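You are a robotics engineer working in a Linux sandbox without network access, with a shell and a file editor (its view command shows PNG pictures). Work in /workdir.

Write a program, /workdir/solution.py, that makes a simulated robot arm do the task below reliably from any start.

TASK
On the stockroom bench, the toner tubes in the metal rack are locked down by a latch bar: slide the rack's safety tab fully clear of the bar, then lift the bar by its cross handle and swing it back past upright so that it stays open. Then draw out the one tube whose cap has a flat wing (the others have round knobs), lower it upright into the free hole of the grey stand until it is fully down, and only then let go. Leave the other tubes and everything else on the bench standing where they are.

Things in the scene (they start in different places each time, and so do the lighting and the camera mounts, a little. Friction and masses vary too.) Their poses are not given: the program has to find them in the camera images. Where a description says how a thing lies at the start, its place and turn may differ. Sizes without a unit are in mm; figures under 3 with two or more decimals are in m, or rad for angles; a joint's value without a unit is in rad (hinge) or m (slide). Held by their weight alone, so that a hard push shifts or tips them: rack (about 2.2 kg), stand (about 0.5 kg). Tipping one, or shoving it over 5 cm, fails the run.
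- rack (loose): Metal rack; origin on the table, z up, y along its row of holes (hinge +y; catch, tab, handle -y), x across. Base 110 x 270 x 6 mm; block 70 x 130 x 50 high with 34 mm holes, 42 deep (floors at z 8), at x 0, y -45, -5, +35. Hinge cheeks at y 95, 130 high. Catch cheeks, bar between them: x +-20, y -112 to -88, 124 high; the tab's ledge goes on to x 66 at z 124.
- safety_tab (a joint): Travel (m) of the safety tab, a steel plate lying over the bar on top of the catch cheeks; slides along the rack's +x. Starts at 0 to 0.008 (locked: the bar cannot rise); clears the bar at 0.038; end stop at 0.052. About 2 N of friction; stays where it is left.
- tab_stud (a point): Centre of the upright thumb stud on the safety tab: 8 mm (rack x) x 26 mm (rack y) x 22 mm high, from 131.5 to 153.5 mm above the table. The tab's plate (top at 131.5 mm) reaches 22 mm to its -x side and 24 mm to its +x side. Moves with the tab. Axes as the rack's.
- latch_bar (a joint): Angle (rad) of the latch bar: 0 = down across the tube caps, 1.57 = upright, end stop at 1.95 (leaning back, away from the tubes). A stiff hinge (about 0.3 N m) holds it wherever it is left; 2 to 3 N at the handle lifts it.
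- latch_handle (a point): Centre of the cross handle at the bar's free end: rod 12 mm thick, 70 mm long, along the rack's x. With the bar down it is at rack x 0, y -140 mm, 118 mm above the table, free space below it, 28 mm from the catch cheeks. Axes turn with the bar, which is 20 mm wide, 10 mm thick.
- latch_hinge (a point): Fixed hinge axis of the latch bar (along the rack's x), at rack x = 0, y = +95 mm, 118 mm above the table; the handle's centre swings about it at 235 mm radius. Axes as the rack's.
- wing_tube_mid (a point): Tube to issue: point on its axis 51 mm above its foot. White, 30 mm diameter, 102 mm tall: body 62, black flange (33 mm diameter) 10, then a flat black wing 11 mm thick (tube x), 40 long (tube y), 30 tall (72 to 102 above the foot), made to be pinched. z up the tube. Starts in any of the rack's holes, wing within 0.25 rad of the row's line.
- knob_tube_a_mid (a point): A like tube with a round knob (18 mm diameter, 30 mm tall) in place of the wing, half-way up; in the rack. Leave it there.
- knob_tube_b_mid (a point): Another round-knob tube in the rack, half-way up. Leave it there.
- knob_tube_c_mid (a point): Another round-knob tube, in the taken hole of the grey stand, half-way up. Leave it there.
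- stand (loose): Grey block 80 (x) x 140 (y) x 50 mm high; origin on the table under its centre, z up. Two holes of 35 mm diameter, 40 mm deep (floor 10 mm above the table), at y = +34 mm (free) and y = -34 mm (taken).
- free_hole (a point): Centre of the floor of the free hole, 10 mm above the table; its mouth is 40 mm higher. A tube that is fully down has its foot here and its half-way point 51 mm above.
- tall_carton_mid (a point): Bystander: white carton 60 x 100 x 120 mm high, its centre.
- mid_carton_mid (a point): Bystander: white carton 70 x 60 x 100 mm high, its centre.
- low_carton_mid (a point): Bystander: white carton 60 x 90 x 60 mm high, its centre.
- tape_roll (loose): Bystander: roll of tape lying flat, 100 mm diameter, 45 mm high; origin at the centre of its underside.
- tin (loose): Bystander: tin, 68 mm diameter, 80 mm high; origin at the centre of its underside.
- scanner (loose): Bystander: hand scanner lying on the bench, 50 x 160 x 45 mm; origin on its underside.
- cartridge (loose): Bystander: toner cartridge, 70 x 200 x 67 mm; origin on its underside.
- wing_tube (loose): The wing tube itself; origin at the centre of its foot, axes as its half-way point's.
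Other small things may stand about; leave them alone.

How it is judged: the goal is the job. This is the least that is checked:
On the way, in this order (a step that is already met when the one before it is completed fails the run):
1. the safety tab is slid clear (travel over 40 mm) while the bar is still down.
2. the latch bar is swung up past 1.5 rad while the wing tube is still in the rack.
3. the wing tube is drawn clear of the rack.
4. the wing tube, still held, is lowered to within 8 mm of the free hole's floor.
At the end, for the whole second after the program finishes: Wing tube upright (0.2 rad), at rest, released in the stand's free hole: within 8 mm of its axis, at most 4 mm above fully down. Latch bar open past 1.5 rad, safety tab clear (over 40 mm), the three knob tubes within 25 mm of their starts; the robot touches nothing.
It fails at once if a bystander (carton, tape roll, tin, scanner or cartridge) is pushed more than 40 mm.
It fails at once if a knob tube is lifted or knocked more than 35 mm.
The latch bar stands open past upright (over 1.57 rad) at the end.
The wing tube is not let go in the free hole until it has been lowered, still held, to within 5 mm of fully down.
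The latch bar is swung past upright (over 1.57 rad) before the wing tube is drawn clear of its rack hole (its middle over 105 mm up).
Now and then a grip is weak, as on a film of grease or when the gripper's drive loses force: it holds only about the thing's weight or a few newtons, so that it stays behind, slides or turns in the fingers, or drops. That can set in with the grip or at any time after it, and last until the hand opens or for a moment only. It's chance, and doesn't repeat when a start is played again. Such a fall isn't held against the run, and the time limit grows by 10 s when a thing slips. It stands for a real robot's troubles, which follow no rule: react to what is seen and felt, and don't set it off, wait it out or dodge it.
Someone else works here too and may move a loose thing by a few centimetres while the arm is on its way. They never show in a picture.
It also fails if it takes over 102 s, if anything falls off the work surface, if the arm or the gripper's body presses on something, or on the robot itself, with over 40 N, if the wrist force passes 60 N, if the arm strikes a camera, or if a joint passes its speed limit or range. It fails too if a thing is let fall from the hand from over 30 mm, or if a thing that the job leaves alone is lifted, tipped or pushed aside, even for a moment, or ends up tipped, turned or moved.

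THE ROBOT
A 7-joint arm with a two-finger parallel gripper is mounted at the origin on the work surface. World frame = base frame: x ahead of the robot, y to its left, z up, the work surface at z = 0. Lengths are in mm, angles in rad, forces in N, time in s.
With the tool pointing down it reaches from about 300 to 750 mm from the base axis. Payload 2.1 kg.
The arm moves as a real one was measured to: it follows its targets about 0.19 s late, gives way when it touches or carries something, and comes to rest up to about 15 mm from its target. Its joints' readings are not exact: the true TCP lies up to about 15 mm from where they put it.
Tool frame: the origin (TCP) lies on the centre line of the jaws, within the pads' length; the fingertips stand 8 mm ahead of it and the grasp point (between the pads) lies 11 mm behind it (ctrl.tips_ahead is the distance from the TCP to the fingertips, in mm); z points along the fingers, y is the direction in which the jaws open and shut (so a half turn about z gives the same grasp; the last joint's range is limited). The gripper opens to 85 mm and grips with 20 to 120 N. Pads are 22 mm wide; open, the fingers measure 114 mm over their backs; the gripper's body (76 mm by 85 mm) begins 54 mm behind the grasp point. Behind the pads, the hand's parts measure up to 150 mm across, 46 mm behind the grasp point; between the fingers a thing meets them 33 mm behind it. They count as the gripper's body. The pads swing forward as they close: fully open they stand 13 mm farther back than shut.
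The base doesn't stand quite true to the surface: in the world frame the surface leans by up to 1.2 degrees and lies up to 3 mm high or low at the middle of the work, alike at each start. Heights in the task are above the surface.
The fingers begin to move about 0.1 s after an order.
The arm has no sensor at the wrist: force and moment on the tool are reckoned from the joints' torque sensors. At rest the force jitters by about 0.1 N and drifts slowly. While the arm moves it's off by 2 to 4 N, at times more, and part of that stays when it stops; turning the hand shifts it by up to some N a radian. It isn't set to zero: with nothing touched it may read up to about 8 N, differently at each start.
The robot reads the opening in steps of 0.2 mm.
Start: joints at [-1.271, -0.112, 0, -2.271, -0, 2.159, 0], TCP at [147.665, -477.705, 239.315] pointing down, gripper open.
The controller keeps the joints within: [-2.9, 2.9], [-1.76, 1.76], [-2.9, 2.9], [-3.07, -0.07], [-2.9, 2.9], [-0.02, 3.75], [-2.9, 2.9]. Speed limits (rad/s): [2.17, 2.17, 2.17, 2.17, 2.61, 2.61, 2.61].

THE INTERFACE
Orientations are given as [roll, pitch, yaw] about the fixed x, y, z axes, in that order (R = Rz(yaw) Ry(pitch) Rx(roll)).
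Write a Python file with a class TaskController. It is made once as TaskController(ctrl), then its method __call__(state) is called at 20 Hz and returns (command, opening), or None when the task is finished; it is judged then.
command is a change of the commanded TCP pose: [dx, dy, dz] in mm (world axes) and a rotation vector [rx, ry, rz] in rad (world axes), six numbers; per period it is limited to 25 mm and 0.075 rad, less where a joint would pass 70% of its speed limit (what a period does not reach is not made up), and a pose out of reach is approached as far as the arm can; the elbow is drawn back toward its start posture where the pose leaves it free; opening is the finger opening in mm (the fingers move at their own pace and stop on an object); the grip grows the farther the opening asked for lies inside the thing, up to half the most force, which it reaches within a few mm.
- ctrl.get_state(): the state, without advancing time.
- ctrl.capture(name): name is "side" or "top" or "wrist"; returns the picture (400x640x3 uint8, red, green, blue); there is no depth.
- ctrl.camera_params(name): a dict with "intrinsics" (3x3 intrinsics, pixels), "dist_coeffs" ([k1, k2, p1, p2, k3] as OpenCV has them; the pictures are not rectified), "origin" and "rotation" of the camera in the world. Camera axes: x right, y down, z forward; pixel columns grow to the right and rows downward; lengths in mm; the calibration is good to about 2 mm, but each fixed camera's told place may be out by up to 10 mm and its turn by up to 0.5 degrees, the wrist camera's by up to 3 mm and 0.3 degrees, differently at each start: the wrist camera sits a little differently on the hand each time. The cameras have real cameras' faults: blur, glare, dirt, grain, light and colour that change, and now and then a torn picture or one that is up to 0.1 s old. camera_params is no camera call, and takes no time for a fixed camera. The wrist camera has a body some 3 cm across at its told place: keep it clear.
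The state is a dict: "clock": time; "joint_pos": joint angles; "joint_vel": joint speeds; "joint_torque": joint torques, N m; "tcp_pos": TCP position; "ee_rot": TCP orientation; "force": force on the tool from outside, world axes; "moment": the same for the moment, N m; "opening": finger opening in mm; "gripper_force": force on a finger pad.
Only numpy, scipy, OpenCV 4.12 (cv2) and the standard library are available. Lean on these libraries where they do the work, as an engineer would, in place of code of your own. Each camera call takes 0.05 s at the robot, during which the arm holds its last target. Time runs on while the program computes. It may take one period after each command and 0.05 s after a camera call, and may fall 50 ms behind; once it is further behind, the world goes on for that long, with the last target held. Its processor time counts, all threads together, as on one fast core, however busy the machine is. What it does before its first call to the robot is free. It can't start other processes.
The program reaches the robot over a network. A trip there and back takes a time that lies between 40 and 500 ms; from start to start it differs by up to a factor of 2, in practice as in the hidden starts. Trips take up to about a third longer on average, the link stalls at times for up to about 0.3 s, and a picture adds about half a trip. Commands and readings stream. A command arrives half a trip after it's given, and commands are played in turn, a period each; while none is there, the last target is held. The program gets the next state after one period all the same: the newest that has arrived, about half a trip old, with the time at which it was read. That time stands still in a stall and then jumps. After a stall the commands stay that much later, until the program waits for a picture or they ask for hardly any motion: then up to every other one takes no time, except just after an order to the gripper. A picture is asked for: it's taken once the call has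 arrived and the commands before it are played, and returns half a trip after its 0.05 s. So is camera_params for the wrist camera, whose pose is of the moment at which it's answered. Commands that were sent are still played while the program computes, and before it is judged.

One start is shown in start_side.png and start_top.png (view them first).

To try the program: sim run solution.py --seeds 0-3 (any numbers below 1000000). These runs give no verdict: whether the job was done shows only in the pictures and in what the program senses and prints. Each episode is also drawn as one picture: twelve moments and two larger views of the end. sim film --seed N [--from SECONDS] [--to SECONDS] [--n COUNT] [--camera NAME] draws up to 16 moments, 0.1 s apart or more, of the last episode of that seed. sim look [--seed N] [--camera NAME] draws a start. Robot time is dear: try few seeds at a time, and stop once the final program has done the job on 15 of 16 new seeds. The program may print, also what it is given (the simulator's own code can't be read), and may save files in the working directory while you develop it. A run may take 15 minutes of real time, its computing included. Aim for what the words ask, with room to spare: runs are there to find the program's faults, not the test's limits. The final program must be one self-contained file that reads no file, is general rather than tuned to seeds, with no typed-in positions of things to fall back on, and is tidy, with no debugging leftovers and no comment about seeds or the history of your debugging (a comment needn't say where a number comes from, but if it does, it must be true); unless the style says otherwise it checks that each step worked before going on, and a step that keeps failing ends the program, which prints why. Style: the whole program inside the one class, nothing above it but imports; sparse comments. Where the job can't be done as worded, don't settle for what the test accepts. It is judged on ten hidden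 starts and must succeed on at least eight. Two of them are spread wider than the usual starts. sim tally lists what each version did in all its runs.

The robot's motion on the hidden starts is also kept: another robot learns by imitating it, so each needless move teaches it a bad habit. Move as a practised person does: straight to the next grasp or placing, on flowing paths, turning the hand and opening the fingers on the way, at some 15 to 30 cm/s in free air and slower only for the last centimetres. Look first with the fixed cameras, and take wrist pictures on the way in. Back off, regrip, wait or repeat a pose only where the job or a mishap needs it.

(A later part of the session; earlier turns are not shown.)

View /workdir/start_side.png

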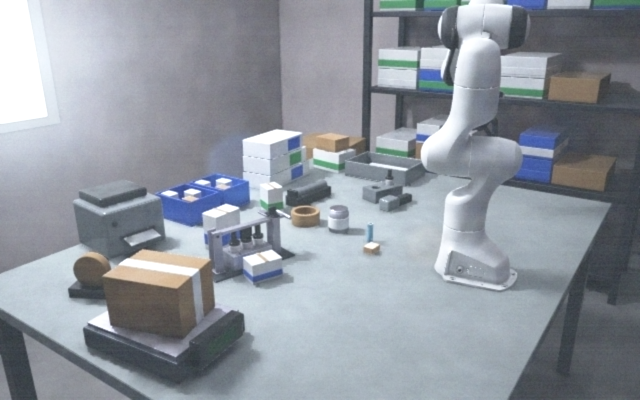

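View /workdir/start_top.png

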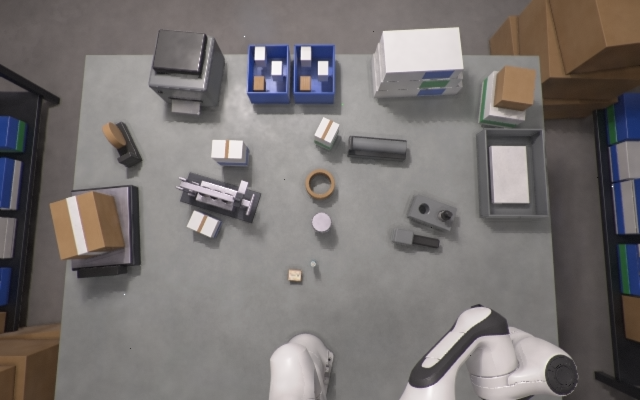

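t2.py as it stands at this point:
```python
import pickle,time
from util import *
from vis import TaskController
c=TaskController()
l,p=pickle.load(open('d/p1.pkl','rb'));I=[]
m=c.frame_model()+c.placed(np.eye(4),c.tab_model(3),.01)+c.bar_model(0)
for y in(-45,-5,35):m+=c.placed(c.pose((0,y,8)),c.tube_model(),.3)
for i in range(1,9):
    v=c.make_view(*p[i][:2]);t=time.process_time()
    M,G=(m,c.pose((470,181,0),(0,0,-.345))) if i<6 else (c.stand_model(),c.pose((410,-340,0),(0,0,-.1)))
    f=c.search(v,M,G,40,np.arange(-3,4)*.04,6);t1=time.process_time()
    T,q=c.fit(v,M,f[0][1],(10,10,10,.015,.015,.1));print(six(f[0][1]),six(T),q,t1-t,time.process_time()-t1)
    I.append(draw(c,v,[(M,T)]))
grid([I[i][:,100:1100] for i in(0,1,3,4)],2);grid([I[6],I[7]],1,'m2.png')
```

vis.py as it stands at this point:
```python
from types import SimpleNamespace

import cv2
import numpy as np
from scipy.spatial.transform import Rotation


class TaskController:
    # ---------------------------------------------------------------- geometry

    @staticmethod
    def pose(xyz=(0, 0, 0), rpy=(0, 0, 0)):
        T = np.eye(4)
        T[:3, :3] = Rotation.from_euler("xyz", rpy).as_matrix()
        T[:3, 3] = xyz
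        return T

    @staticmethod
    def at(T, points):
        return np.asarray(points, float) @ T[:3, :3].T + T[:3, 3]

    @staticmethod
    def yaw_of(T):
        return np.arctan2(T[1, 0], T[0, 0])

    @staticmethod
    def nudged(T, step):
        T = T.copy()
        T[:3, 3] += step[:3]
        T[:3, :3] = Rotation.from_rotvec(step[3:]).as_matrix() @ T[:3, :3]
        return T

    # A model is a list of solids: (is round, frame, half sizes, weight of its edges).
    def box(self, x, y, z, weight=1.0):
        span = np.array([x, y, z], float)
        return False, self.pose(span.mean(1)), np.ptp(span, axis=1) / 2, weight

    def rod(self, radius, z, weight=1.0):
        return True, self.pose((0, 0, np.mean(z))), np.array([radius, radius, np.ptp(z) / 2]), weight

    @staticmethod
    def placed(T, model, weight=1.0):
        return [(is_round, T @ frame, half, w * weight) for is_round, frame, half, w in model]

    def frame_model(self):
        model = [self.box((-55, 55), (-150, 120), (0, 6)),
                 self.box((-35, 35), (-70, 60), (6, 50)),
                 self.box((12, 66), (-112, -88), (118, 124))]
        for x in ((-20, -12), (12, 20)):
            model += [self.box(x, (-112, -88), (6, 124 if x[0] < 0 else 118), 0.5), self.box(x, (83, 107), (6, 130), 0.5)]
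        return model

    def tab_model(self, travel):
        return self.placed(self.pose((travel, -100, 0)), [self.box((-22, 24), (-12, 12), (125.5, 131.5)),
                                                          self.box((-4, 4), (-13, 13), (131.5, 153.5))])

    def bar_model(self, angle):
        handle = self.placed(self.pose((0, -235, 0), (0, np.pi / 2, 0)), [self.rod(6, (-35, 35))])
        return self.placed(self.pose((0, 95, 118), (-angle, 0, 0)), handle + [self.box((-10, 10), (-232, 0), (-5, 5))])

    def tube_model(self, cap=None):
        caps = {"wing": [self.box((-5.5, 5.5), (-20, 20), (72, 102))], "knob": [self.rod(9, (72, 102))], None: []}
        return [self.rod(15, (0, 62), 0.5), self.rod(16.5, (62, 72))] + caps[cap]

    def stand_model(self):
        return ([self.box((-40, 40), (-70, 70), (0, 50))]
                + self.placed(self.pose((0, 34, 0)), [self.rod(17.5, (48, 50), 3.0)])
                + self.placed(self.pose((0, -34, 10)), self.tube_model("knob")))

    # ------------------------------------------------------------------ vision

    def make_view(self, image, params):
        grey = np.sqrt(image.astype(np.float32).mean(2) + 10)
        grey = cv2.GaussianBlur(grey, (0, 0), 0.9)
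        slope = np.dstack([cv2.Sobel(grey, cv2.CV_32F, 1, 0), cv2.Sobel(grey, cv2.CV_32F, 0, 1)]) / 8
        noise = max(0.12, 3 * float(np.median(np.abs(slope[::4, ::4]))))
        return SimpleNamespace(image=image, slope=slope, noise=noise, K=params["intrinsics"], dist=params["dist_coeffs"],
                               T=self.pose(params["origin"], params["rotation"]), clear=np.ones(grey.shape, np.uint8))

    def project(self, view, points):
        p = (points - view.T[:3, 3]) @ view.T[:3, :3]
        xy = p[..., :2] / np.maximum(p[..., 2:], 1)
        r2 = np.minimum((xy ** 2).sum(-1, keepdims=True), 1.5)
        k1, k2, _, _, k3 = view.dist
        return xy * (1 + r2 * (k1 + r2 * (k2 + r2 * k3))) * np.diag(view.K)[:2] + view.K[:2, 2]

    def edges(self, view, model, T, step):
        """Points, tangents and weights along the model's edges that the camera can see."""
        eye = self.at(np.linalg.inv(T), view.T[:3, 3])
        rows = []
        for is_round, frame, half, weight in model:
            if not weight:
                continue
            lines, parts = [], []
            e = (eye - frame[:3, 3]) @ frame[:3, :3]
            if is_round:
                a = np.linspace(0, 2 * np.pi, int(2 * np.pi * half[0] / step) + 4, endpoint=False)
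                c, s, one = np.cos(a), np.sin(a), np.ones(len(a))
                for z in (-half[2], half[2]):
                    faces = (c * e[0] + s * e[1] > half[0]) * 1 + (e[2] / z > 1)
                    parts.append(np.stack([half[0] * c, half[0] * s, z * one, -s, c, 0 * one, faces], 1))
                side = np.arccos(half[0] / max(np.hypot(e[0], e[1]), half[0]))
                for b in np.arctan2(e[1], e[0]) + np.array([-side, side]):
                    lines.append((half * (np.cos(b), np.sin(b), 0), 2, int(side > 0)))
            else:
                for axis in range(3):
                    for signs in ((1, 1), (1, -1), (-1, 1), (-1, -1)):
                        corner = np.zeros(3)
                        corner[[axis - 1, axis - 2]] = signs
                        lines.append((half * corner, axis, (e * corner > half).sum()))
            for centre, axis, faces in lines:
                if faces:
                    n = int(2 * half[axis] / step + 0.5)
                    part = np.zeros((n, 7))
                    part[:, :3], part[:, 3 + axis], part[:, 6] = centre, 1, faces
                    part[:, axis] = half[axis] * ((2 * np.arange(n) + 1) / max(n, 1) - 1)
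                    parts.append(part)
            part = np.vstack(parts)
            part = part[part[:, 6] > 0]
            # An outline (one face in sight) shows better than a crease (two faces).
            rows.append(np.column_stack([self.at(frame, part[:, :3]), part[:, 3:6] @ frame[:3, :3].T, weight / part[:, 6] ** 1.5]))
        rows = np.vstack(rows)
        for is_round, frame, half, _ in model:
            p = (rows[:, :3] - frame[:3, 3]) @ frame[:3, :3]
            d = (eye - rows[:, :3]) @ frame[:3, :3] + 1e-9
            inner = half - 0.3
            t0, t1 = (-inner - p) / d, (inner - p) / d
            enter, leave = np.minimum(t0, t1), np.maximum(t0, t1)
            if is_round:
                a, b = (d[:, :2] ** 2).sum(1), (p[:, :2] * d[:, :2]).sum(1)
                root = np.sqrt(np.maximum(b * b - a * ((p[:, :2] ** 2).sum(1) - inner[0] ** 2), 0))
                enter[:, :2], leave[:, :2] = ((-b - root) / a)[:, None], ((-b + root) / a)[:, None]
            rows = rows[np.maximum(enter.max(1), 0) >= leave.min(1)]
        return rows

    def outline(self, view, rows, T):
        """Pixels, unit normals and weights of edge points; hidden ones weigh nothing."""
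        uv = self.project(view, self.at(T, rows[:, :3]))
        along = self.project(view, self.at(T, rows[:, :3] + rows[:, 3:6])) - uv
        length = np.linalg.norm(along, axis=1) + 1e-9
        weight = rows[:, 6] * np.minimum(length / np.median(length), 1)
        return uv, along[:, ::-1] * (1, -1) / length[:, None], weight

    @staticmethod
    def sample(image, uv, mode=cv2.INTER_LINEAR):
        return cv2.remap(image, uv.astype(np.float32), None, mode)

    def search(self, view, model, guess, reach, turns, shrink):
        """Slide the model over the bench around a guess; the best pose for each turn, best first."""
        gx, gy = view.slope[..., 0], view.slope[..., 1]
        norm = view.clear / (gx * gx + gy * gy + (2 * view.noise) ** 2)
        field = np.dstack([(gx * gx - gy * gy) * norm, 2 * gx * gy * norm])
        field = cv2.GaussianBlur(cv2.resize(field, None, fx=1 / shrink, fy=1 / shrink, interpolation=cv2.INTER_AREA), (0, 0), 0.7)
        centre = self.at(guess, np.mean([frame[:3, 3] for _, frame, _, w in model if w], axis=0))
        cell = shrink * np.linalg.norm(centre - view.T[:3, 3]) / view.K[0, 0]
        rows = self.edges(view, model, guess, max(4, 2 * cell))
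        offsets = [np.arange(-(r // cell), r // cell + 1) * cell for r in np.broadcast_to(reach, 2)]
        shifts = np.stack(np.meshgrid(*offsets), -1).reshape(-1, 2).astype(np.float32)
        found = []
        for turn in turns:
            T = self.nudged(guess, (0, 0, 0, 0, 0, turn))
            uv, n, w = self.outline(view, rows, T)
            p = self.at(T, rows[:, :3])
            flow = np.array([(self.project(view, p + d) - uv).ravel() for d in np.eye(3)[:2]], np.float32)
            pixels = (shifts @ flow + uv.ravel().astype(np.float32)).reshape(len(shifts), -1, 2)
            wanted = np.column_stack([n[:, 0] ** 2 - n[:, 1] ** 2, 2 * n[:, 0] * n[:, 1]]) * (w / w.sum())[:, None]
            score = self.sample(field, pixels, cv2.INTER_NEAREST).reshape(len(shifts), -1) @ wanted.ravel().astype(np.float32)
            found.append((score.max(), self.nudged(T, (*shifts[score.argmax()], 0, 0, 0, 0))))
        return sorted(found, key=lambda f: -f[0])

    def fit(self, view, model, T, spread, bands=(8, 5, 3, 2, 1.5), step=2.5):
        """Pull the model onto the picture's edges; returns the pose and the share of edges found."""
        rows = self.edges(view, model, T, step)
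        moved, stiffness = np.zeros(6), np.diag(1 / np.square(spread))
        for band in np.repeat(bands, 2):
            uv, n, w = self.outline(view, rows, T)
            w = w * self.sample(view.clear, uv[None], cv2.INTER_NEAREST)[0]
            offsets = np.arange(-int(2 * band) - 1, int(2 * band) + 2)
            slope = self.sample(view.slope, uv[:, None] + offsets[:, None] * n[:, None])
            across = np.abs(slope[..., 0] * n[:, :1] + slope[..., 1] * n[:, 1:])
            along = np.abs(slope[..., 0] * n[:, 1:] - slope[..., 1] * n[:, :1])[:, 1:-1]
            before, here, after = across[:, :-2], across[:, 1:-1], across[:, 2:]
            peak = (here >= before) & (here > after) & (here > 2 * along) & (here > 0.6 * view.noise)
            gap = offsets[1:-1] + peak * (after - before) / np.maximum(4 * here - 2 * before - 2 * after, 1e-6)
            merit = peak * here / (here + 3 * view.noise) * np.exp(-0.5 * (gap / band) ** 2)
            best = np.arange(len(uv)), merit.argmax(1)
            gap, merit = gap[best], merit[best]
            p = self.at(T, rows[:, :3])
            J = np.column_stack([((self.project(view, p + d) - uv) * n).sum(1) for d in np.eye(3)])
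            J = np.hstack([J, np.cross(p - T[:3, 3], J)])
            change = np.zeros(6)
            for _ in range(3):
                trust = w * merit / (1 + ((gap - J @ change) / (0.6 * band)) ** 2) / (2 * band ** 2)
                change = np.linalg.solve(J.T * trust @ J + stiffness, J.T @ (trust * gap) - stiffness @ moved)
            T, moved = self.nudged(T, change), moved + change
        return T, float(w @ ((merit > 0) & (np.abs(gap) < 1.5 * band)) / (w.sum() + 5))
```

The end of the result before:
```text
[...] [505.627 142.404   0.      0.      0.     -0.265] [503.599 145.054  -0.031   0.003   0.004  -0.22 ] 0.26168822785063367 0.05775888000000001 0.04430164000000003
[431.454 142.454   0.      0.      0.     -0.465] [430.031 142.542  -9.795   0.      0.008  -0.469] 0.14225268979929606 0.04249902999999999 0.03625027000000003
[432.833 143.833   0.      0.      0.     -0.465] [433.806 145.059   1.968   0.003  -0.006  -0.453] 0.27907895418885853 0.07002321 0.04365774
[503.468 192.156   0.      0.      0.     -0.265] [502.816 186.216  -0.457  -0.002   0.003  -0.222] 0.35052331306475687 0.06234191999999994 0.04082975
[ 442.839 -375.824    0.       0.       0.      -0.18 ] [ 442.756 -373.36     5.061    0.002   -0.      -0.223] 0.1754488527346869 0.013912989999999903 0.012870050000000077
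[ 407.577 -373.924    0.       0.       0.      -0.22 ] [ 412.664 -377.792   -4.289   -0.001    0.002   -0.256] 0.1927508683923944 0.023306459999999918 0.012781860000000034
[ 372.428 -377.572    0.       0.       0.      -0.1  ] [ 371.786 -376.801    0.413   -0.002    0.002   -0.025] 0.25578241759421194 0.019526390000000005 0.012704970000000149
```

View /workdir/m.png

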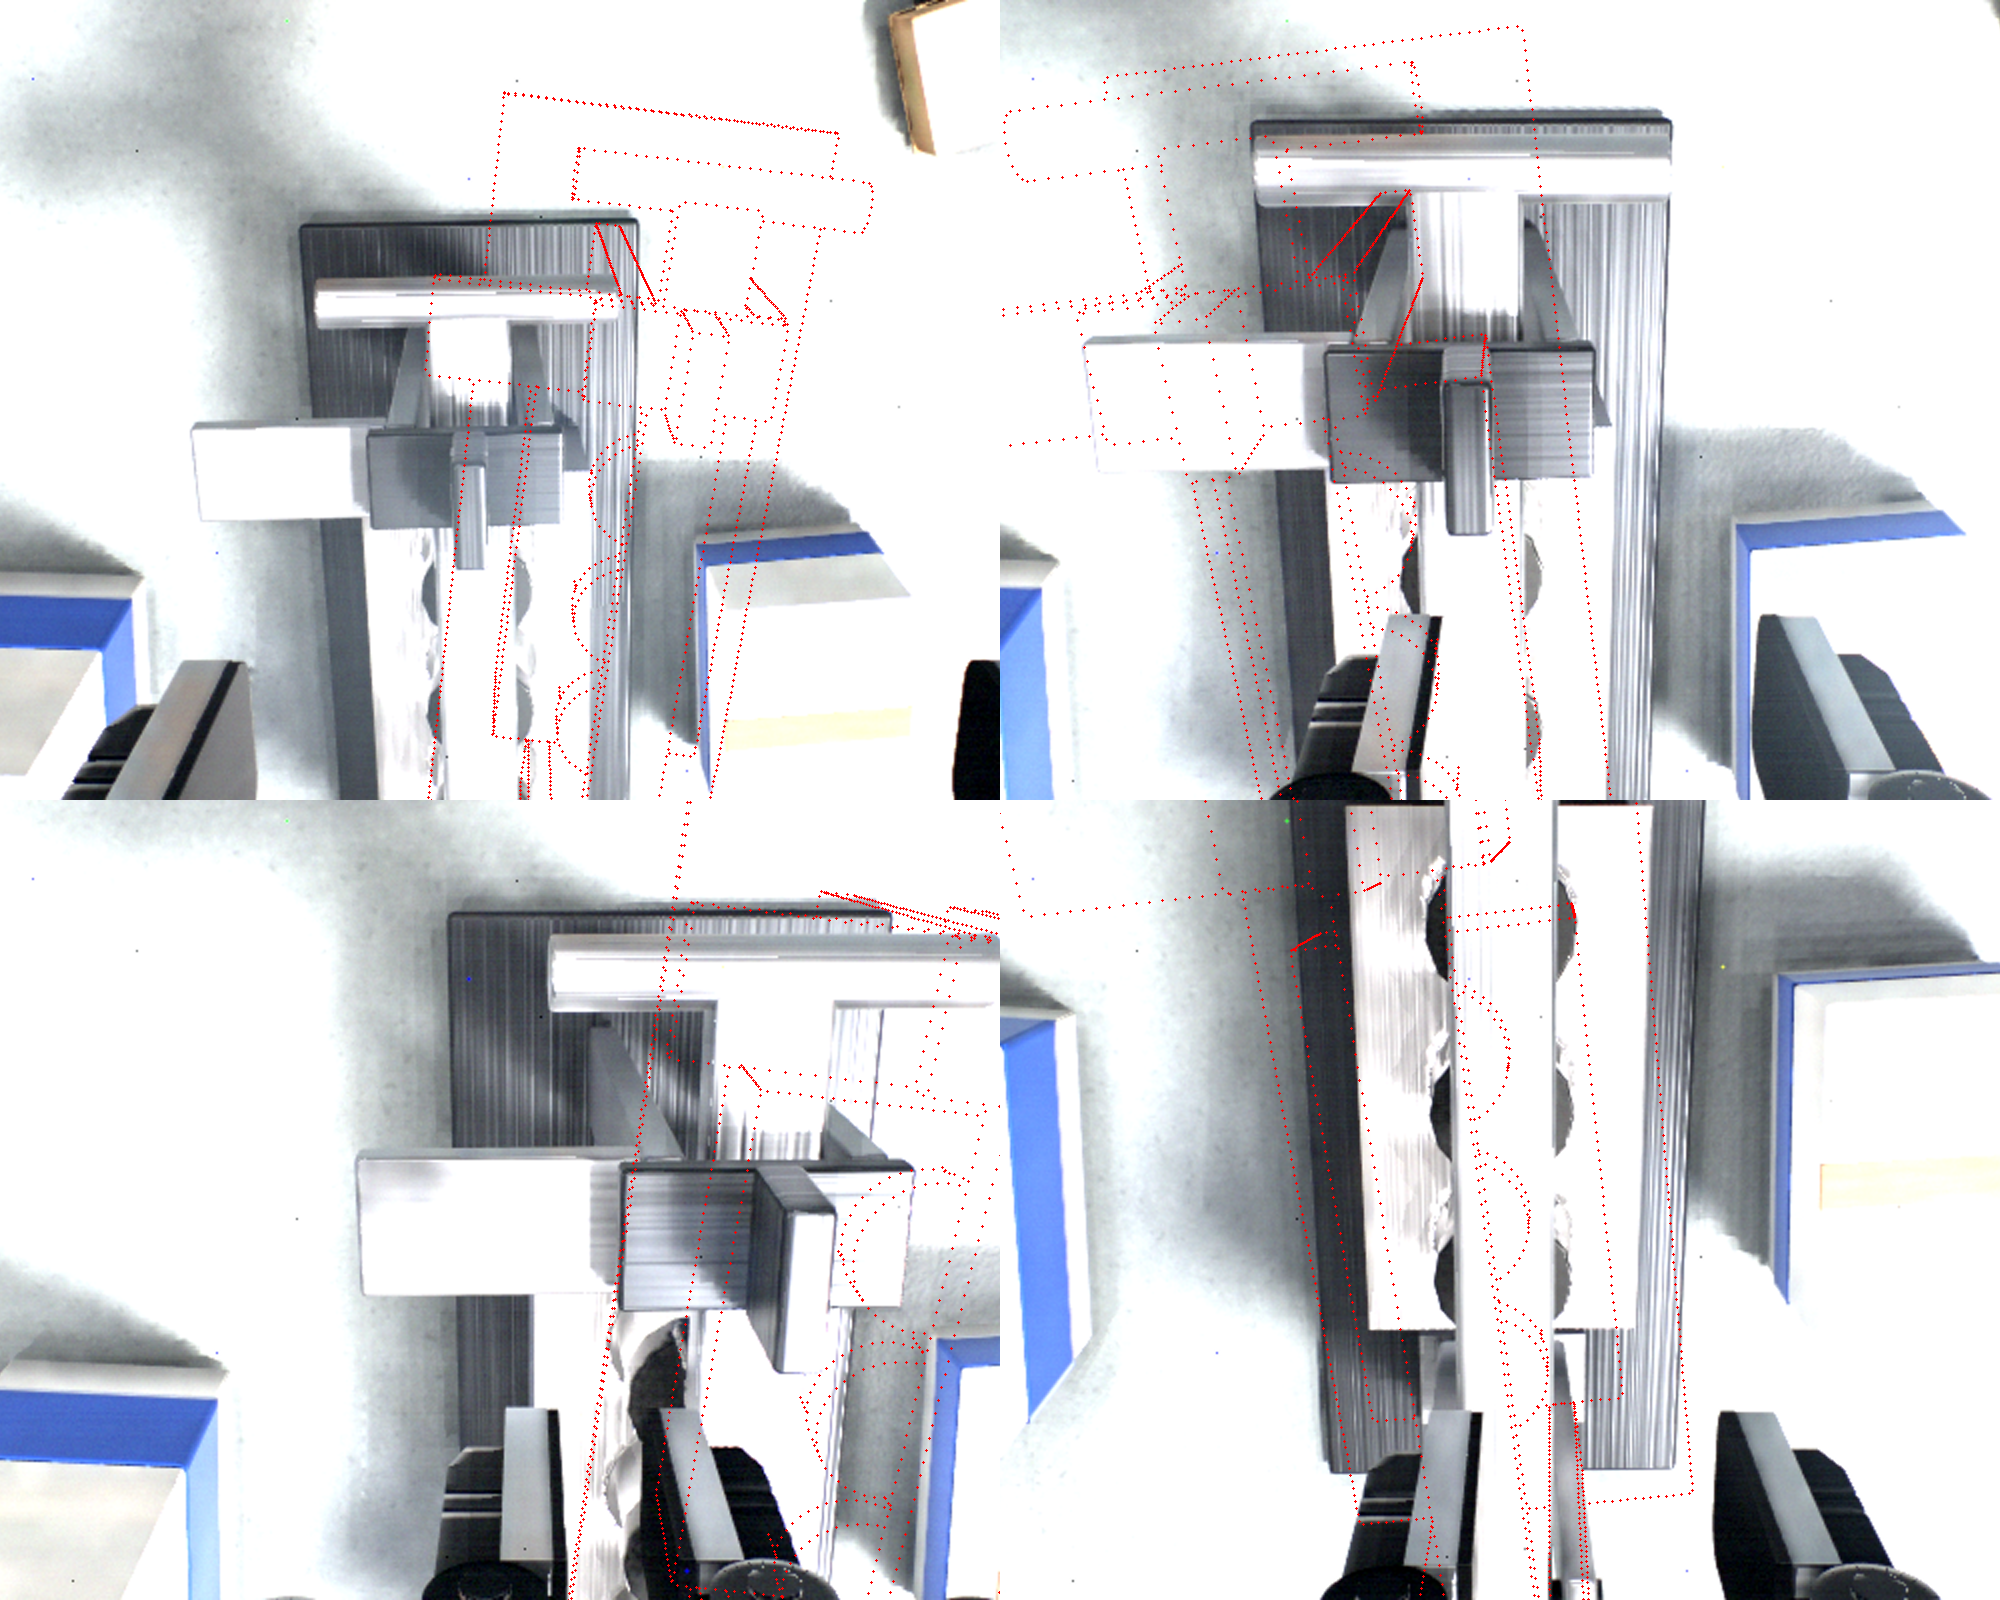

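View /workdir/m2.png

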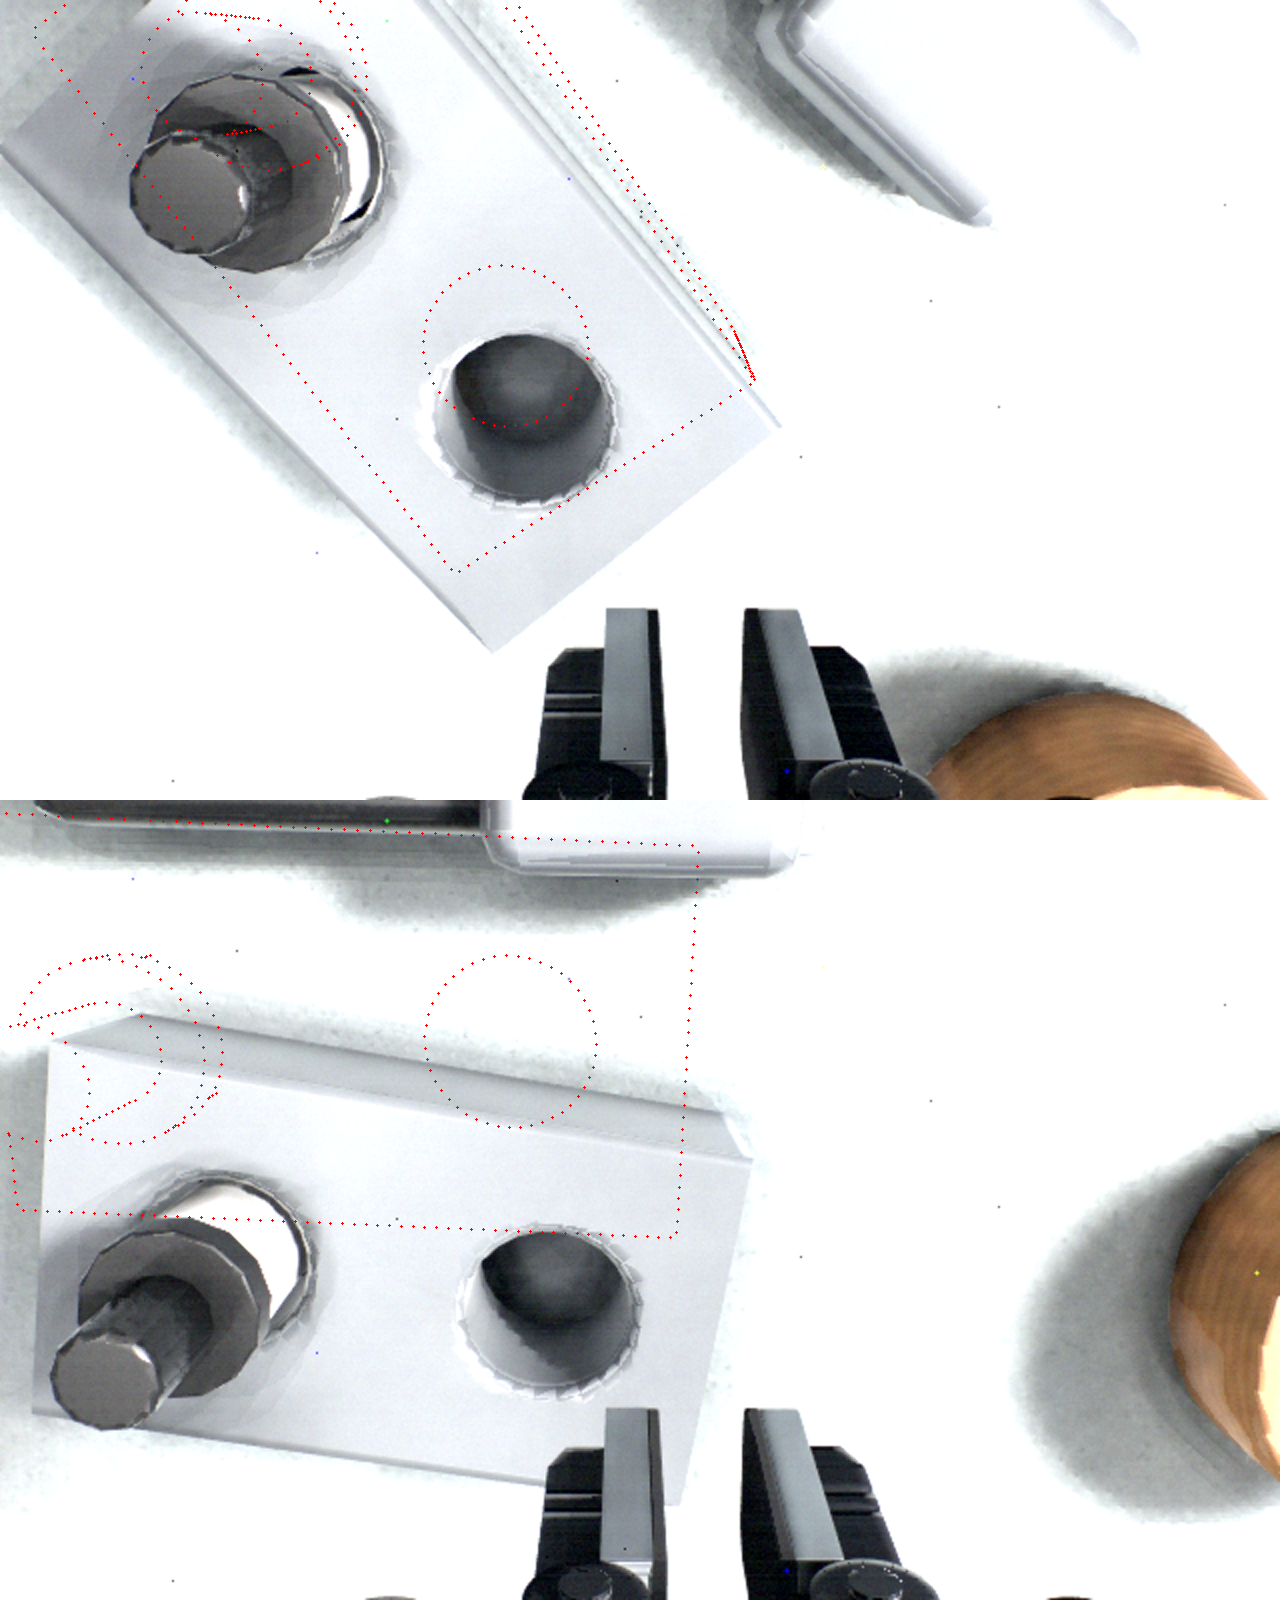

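```bash
cd /workdir; python3 - <<'E'
s=open('vis.py').read()
s=s.replace("pixels = (shifts @ flow + uv.ravel().astype(np.float32)).reshape(len(shifts), -1, 2)","pixels = (shifts @ (flow / shrink) + np.float32((uv.ravel() + 0.5) / shrink - 0.5)).reshape(len(shifts), -1, 2)")
open('vis.py','w').write(s)
E
OMP_NUM_THREADS=1 python3 t2.py
```

View /workdir/m.png

View /workdir/m2.png

```text
[488.769 162.231   0.      0.      0.     -0.345] [488.655 162.865   6.37    0.021  -0.036  -0.339] 0.7829502372024623 0.028111079999999955 0.03702237000000008
[484.845 163.186   0.      0.      0.     -0.345] [487.707 165.57    6.636   0.025  -0.035  -0.339] 0.6681714393671176 0.07655674000000001 0.034101069999999956
[490.756 166.175   0.      0.      0.     -0.385] [491.055 166.875   1.388   0.014  -0.014  -0.369] 0.6135877464762892 0.04473510000000003 0.03907088000000003
[481.436 163.846   0.      0.      0.     -0.305] [481.341 164.385  -2.889   0.006  -0.016  -0.298] 0.5021029807713887 0.04992536999999997 0.039005500000000026
[483.945 161.477   0.      0.      0.     -0.305] [486.837 161.375   8.184   0.004  -0.04   -0.338] 0.8140274842365809 0.07509461000000006 0.04285918
[ 424.927 -366.868    0.       0.       0.      -0.14 ] [ 423.233 -368.703    6.825    0.007    0.      -0.163] 0.7900486940017977 0.016127420000000114 0.015859589999999812
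[ 424.539 -366.654    0.       0.       0.      -0.18 ] [ 423.455 -366.627    6.785    0.008    0.001   -0.16 ] 0.7570937430922396 0.026840160000000113 0.013081289999999912
[ 425.029 -370.058    0.       0.       0.      -0.14 ] [ 423.305 -369.293   10.854   -0.014   -0.008   -0.154] 0.7869927379883188 0.020220510000000136 0.012564259999999994
```

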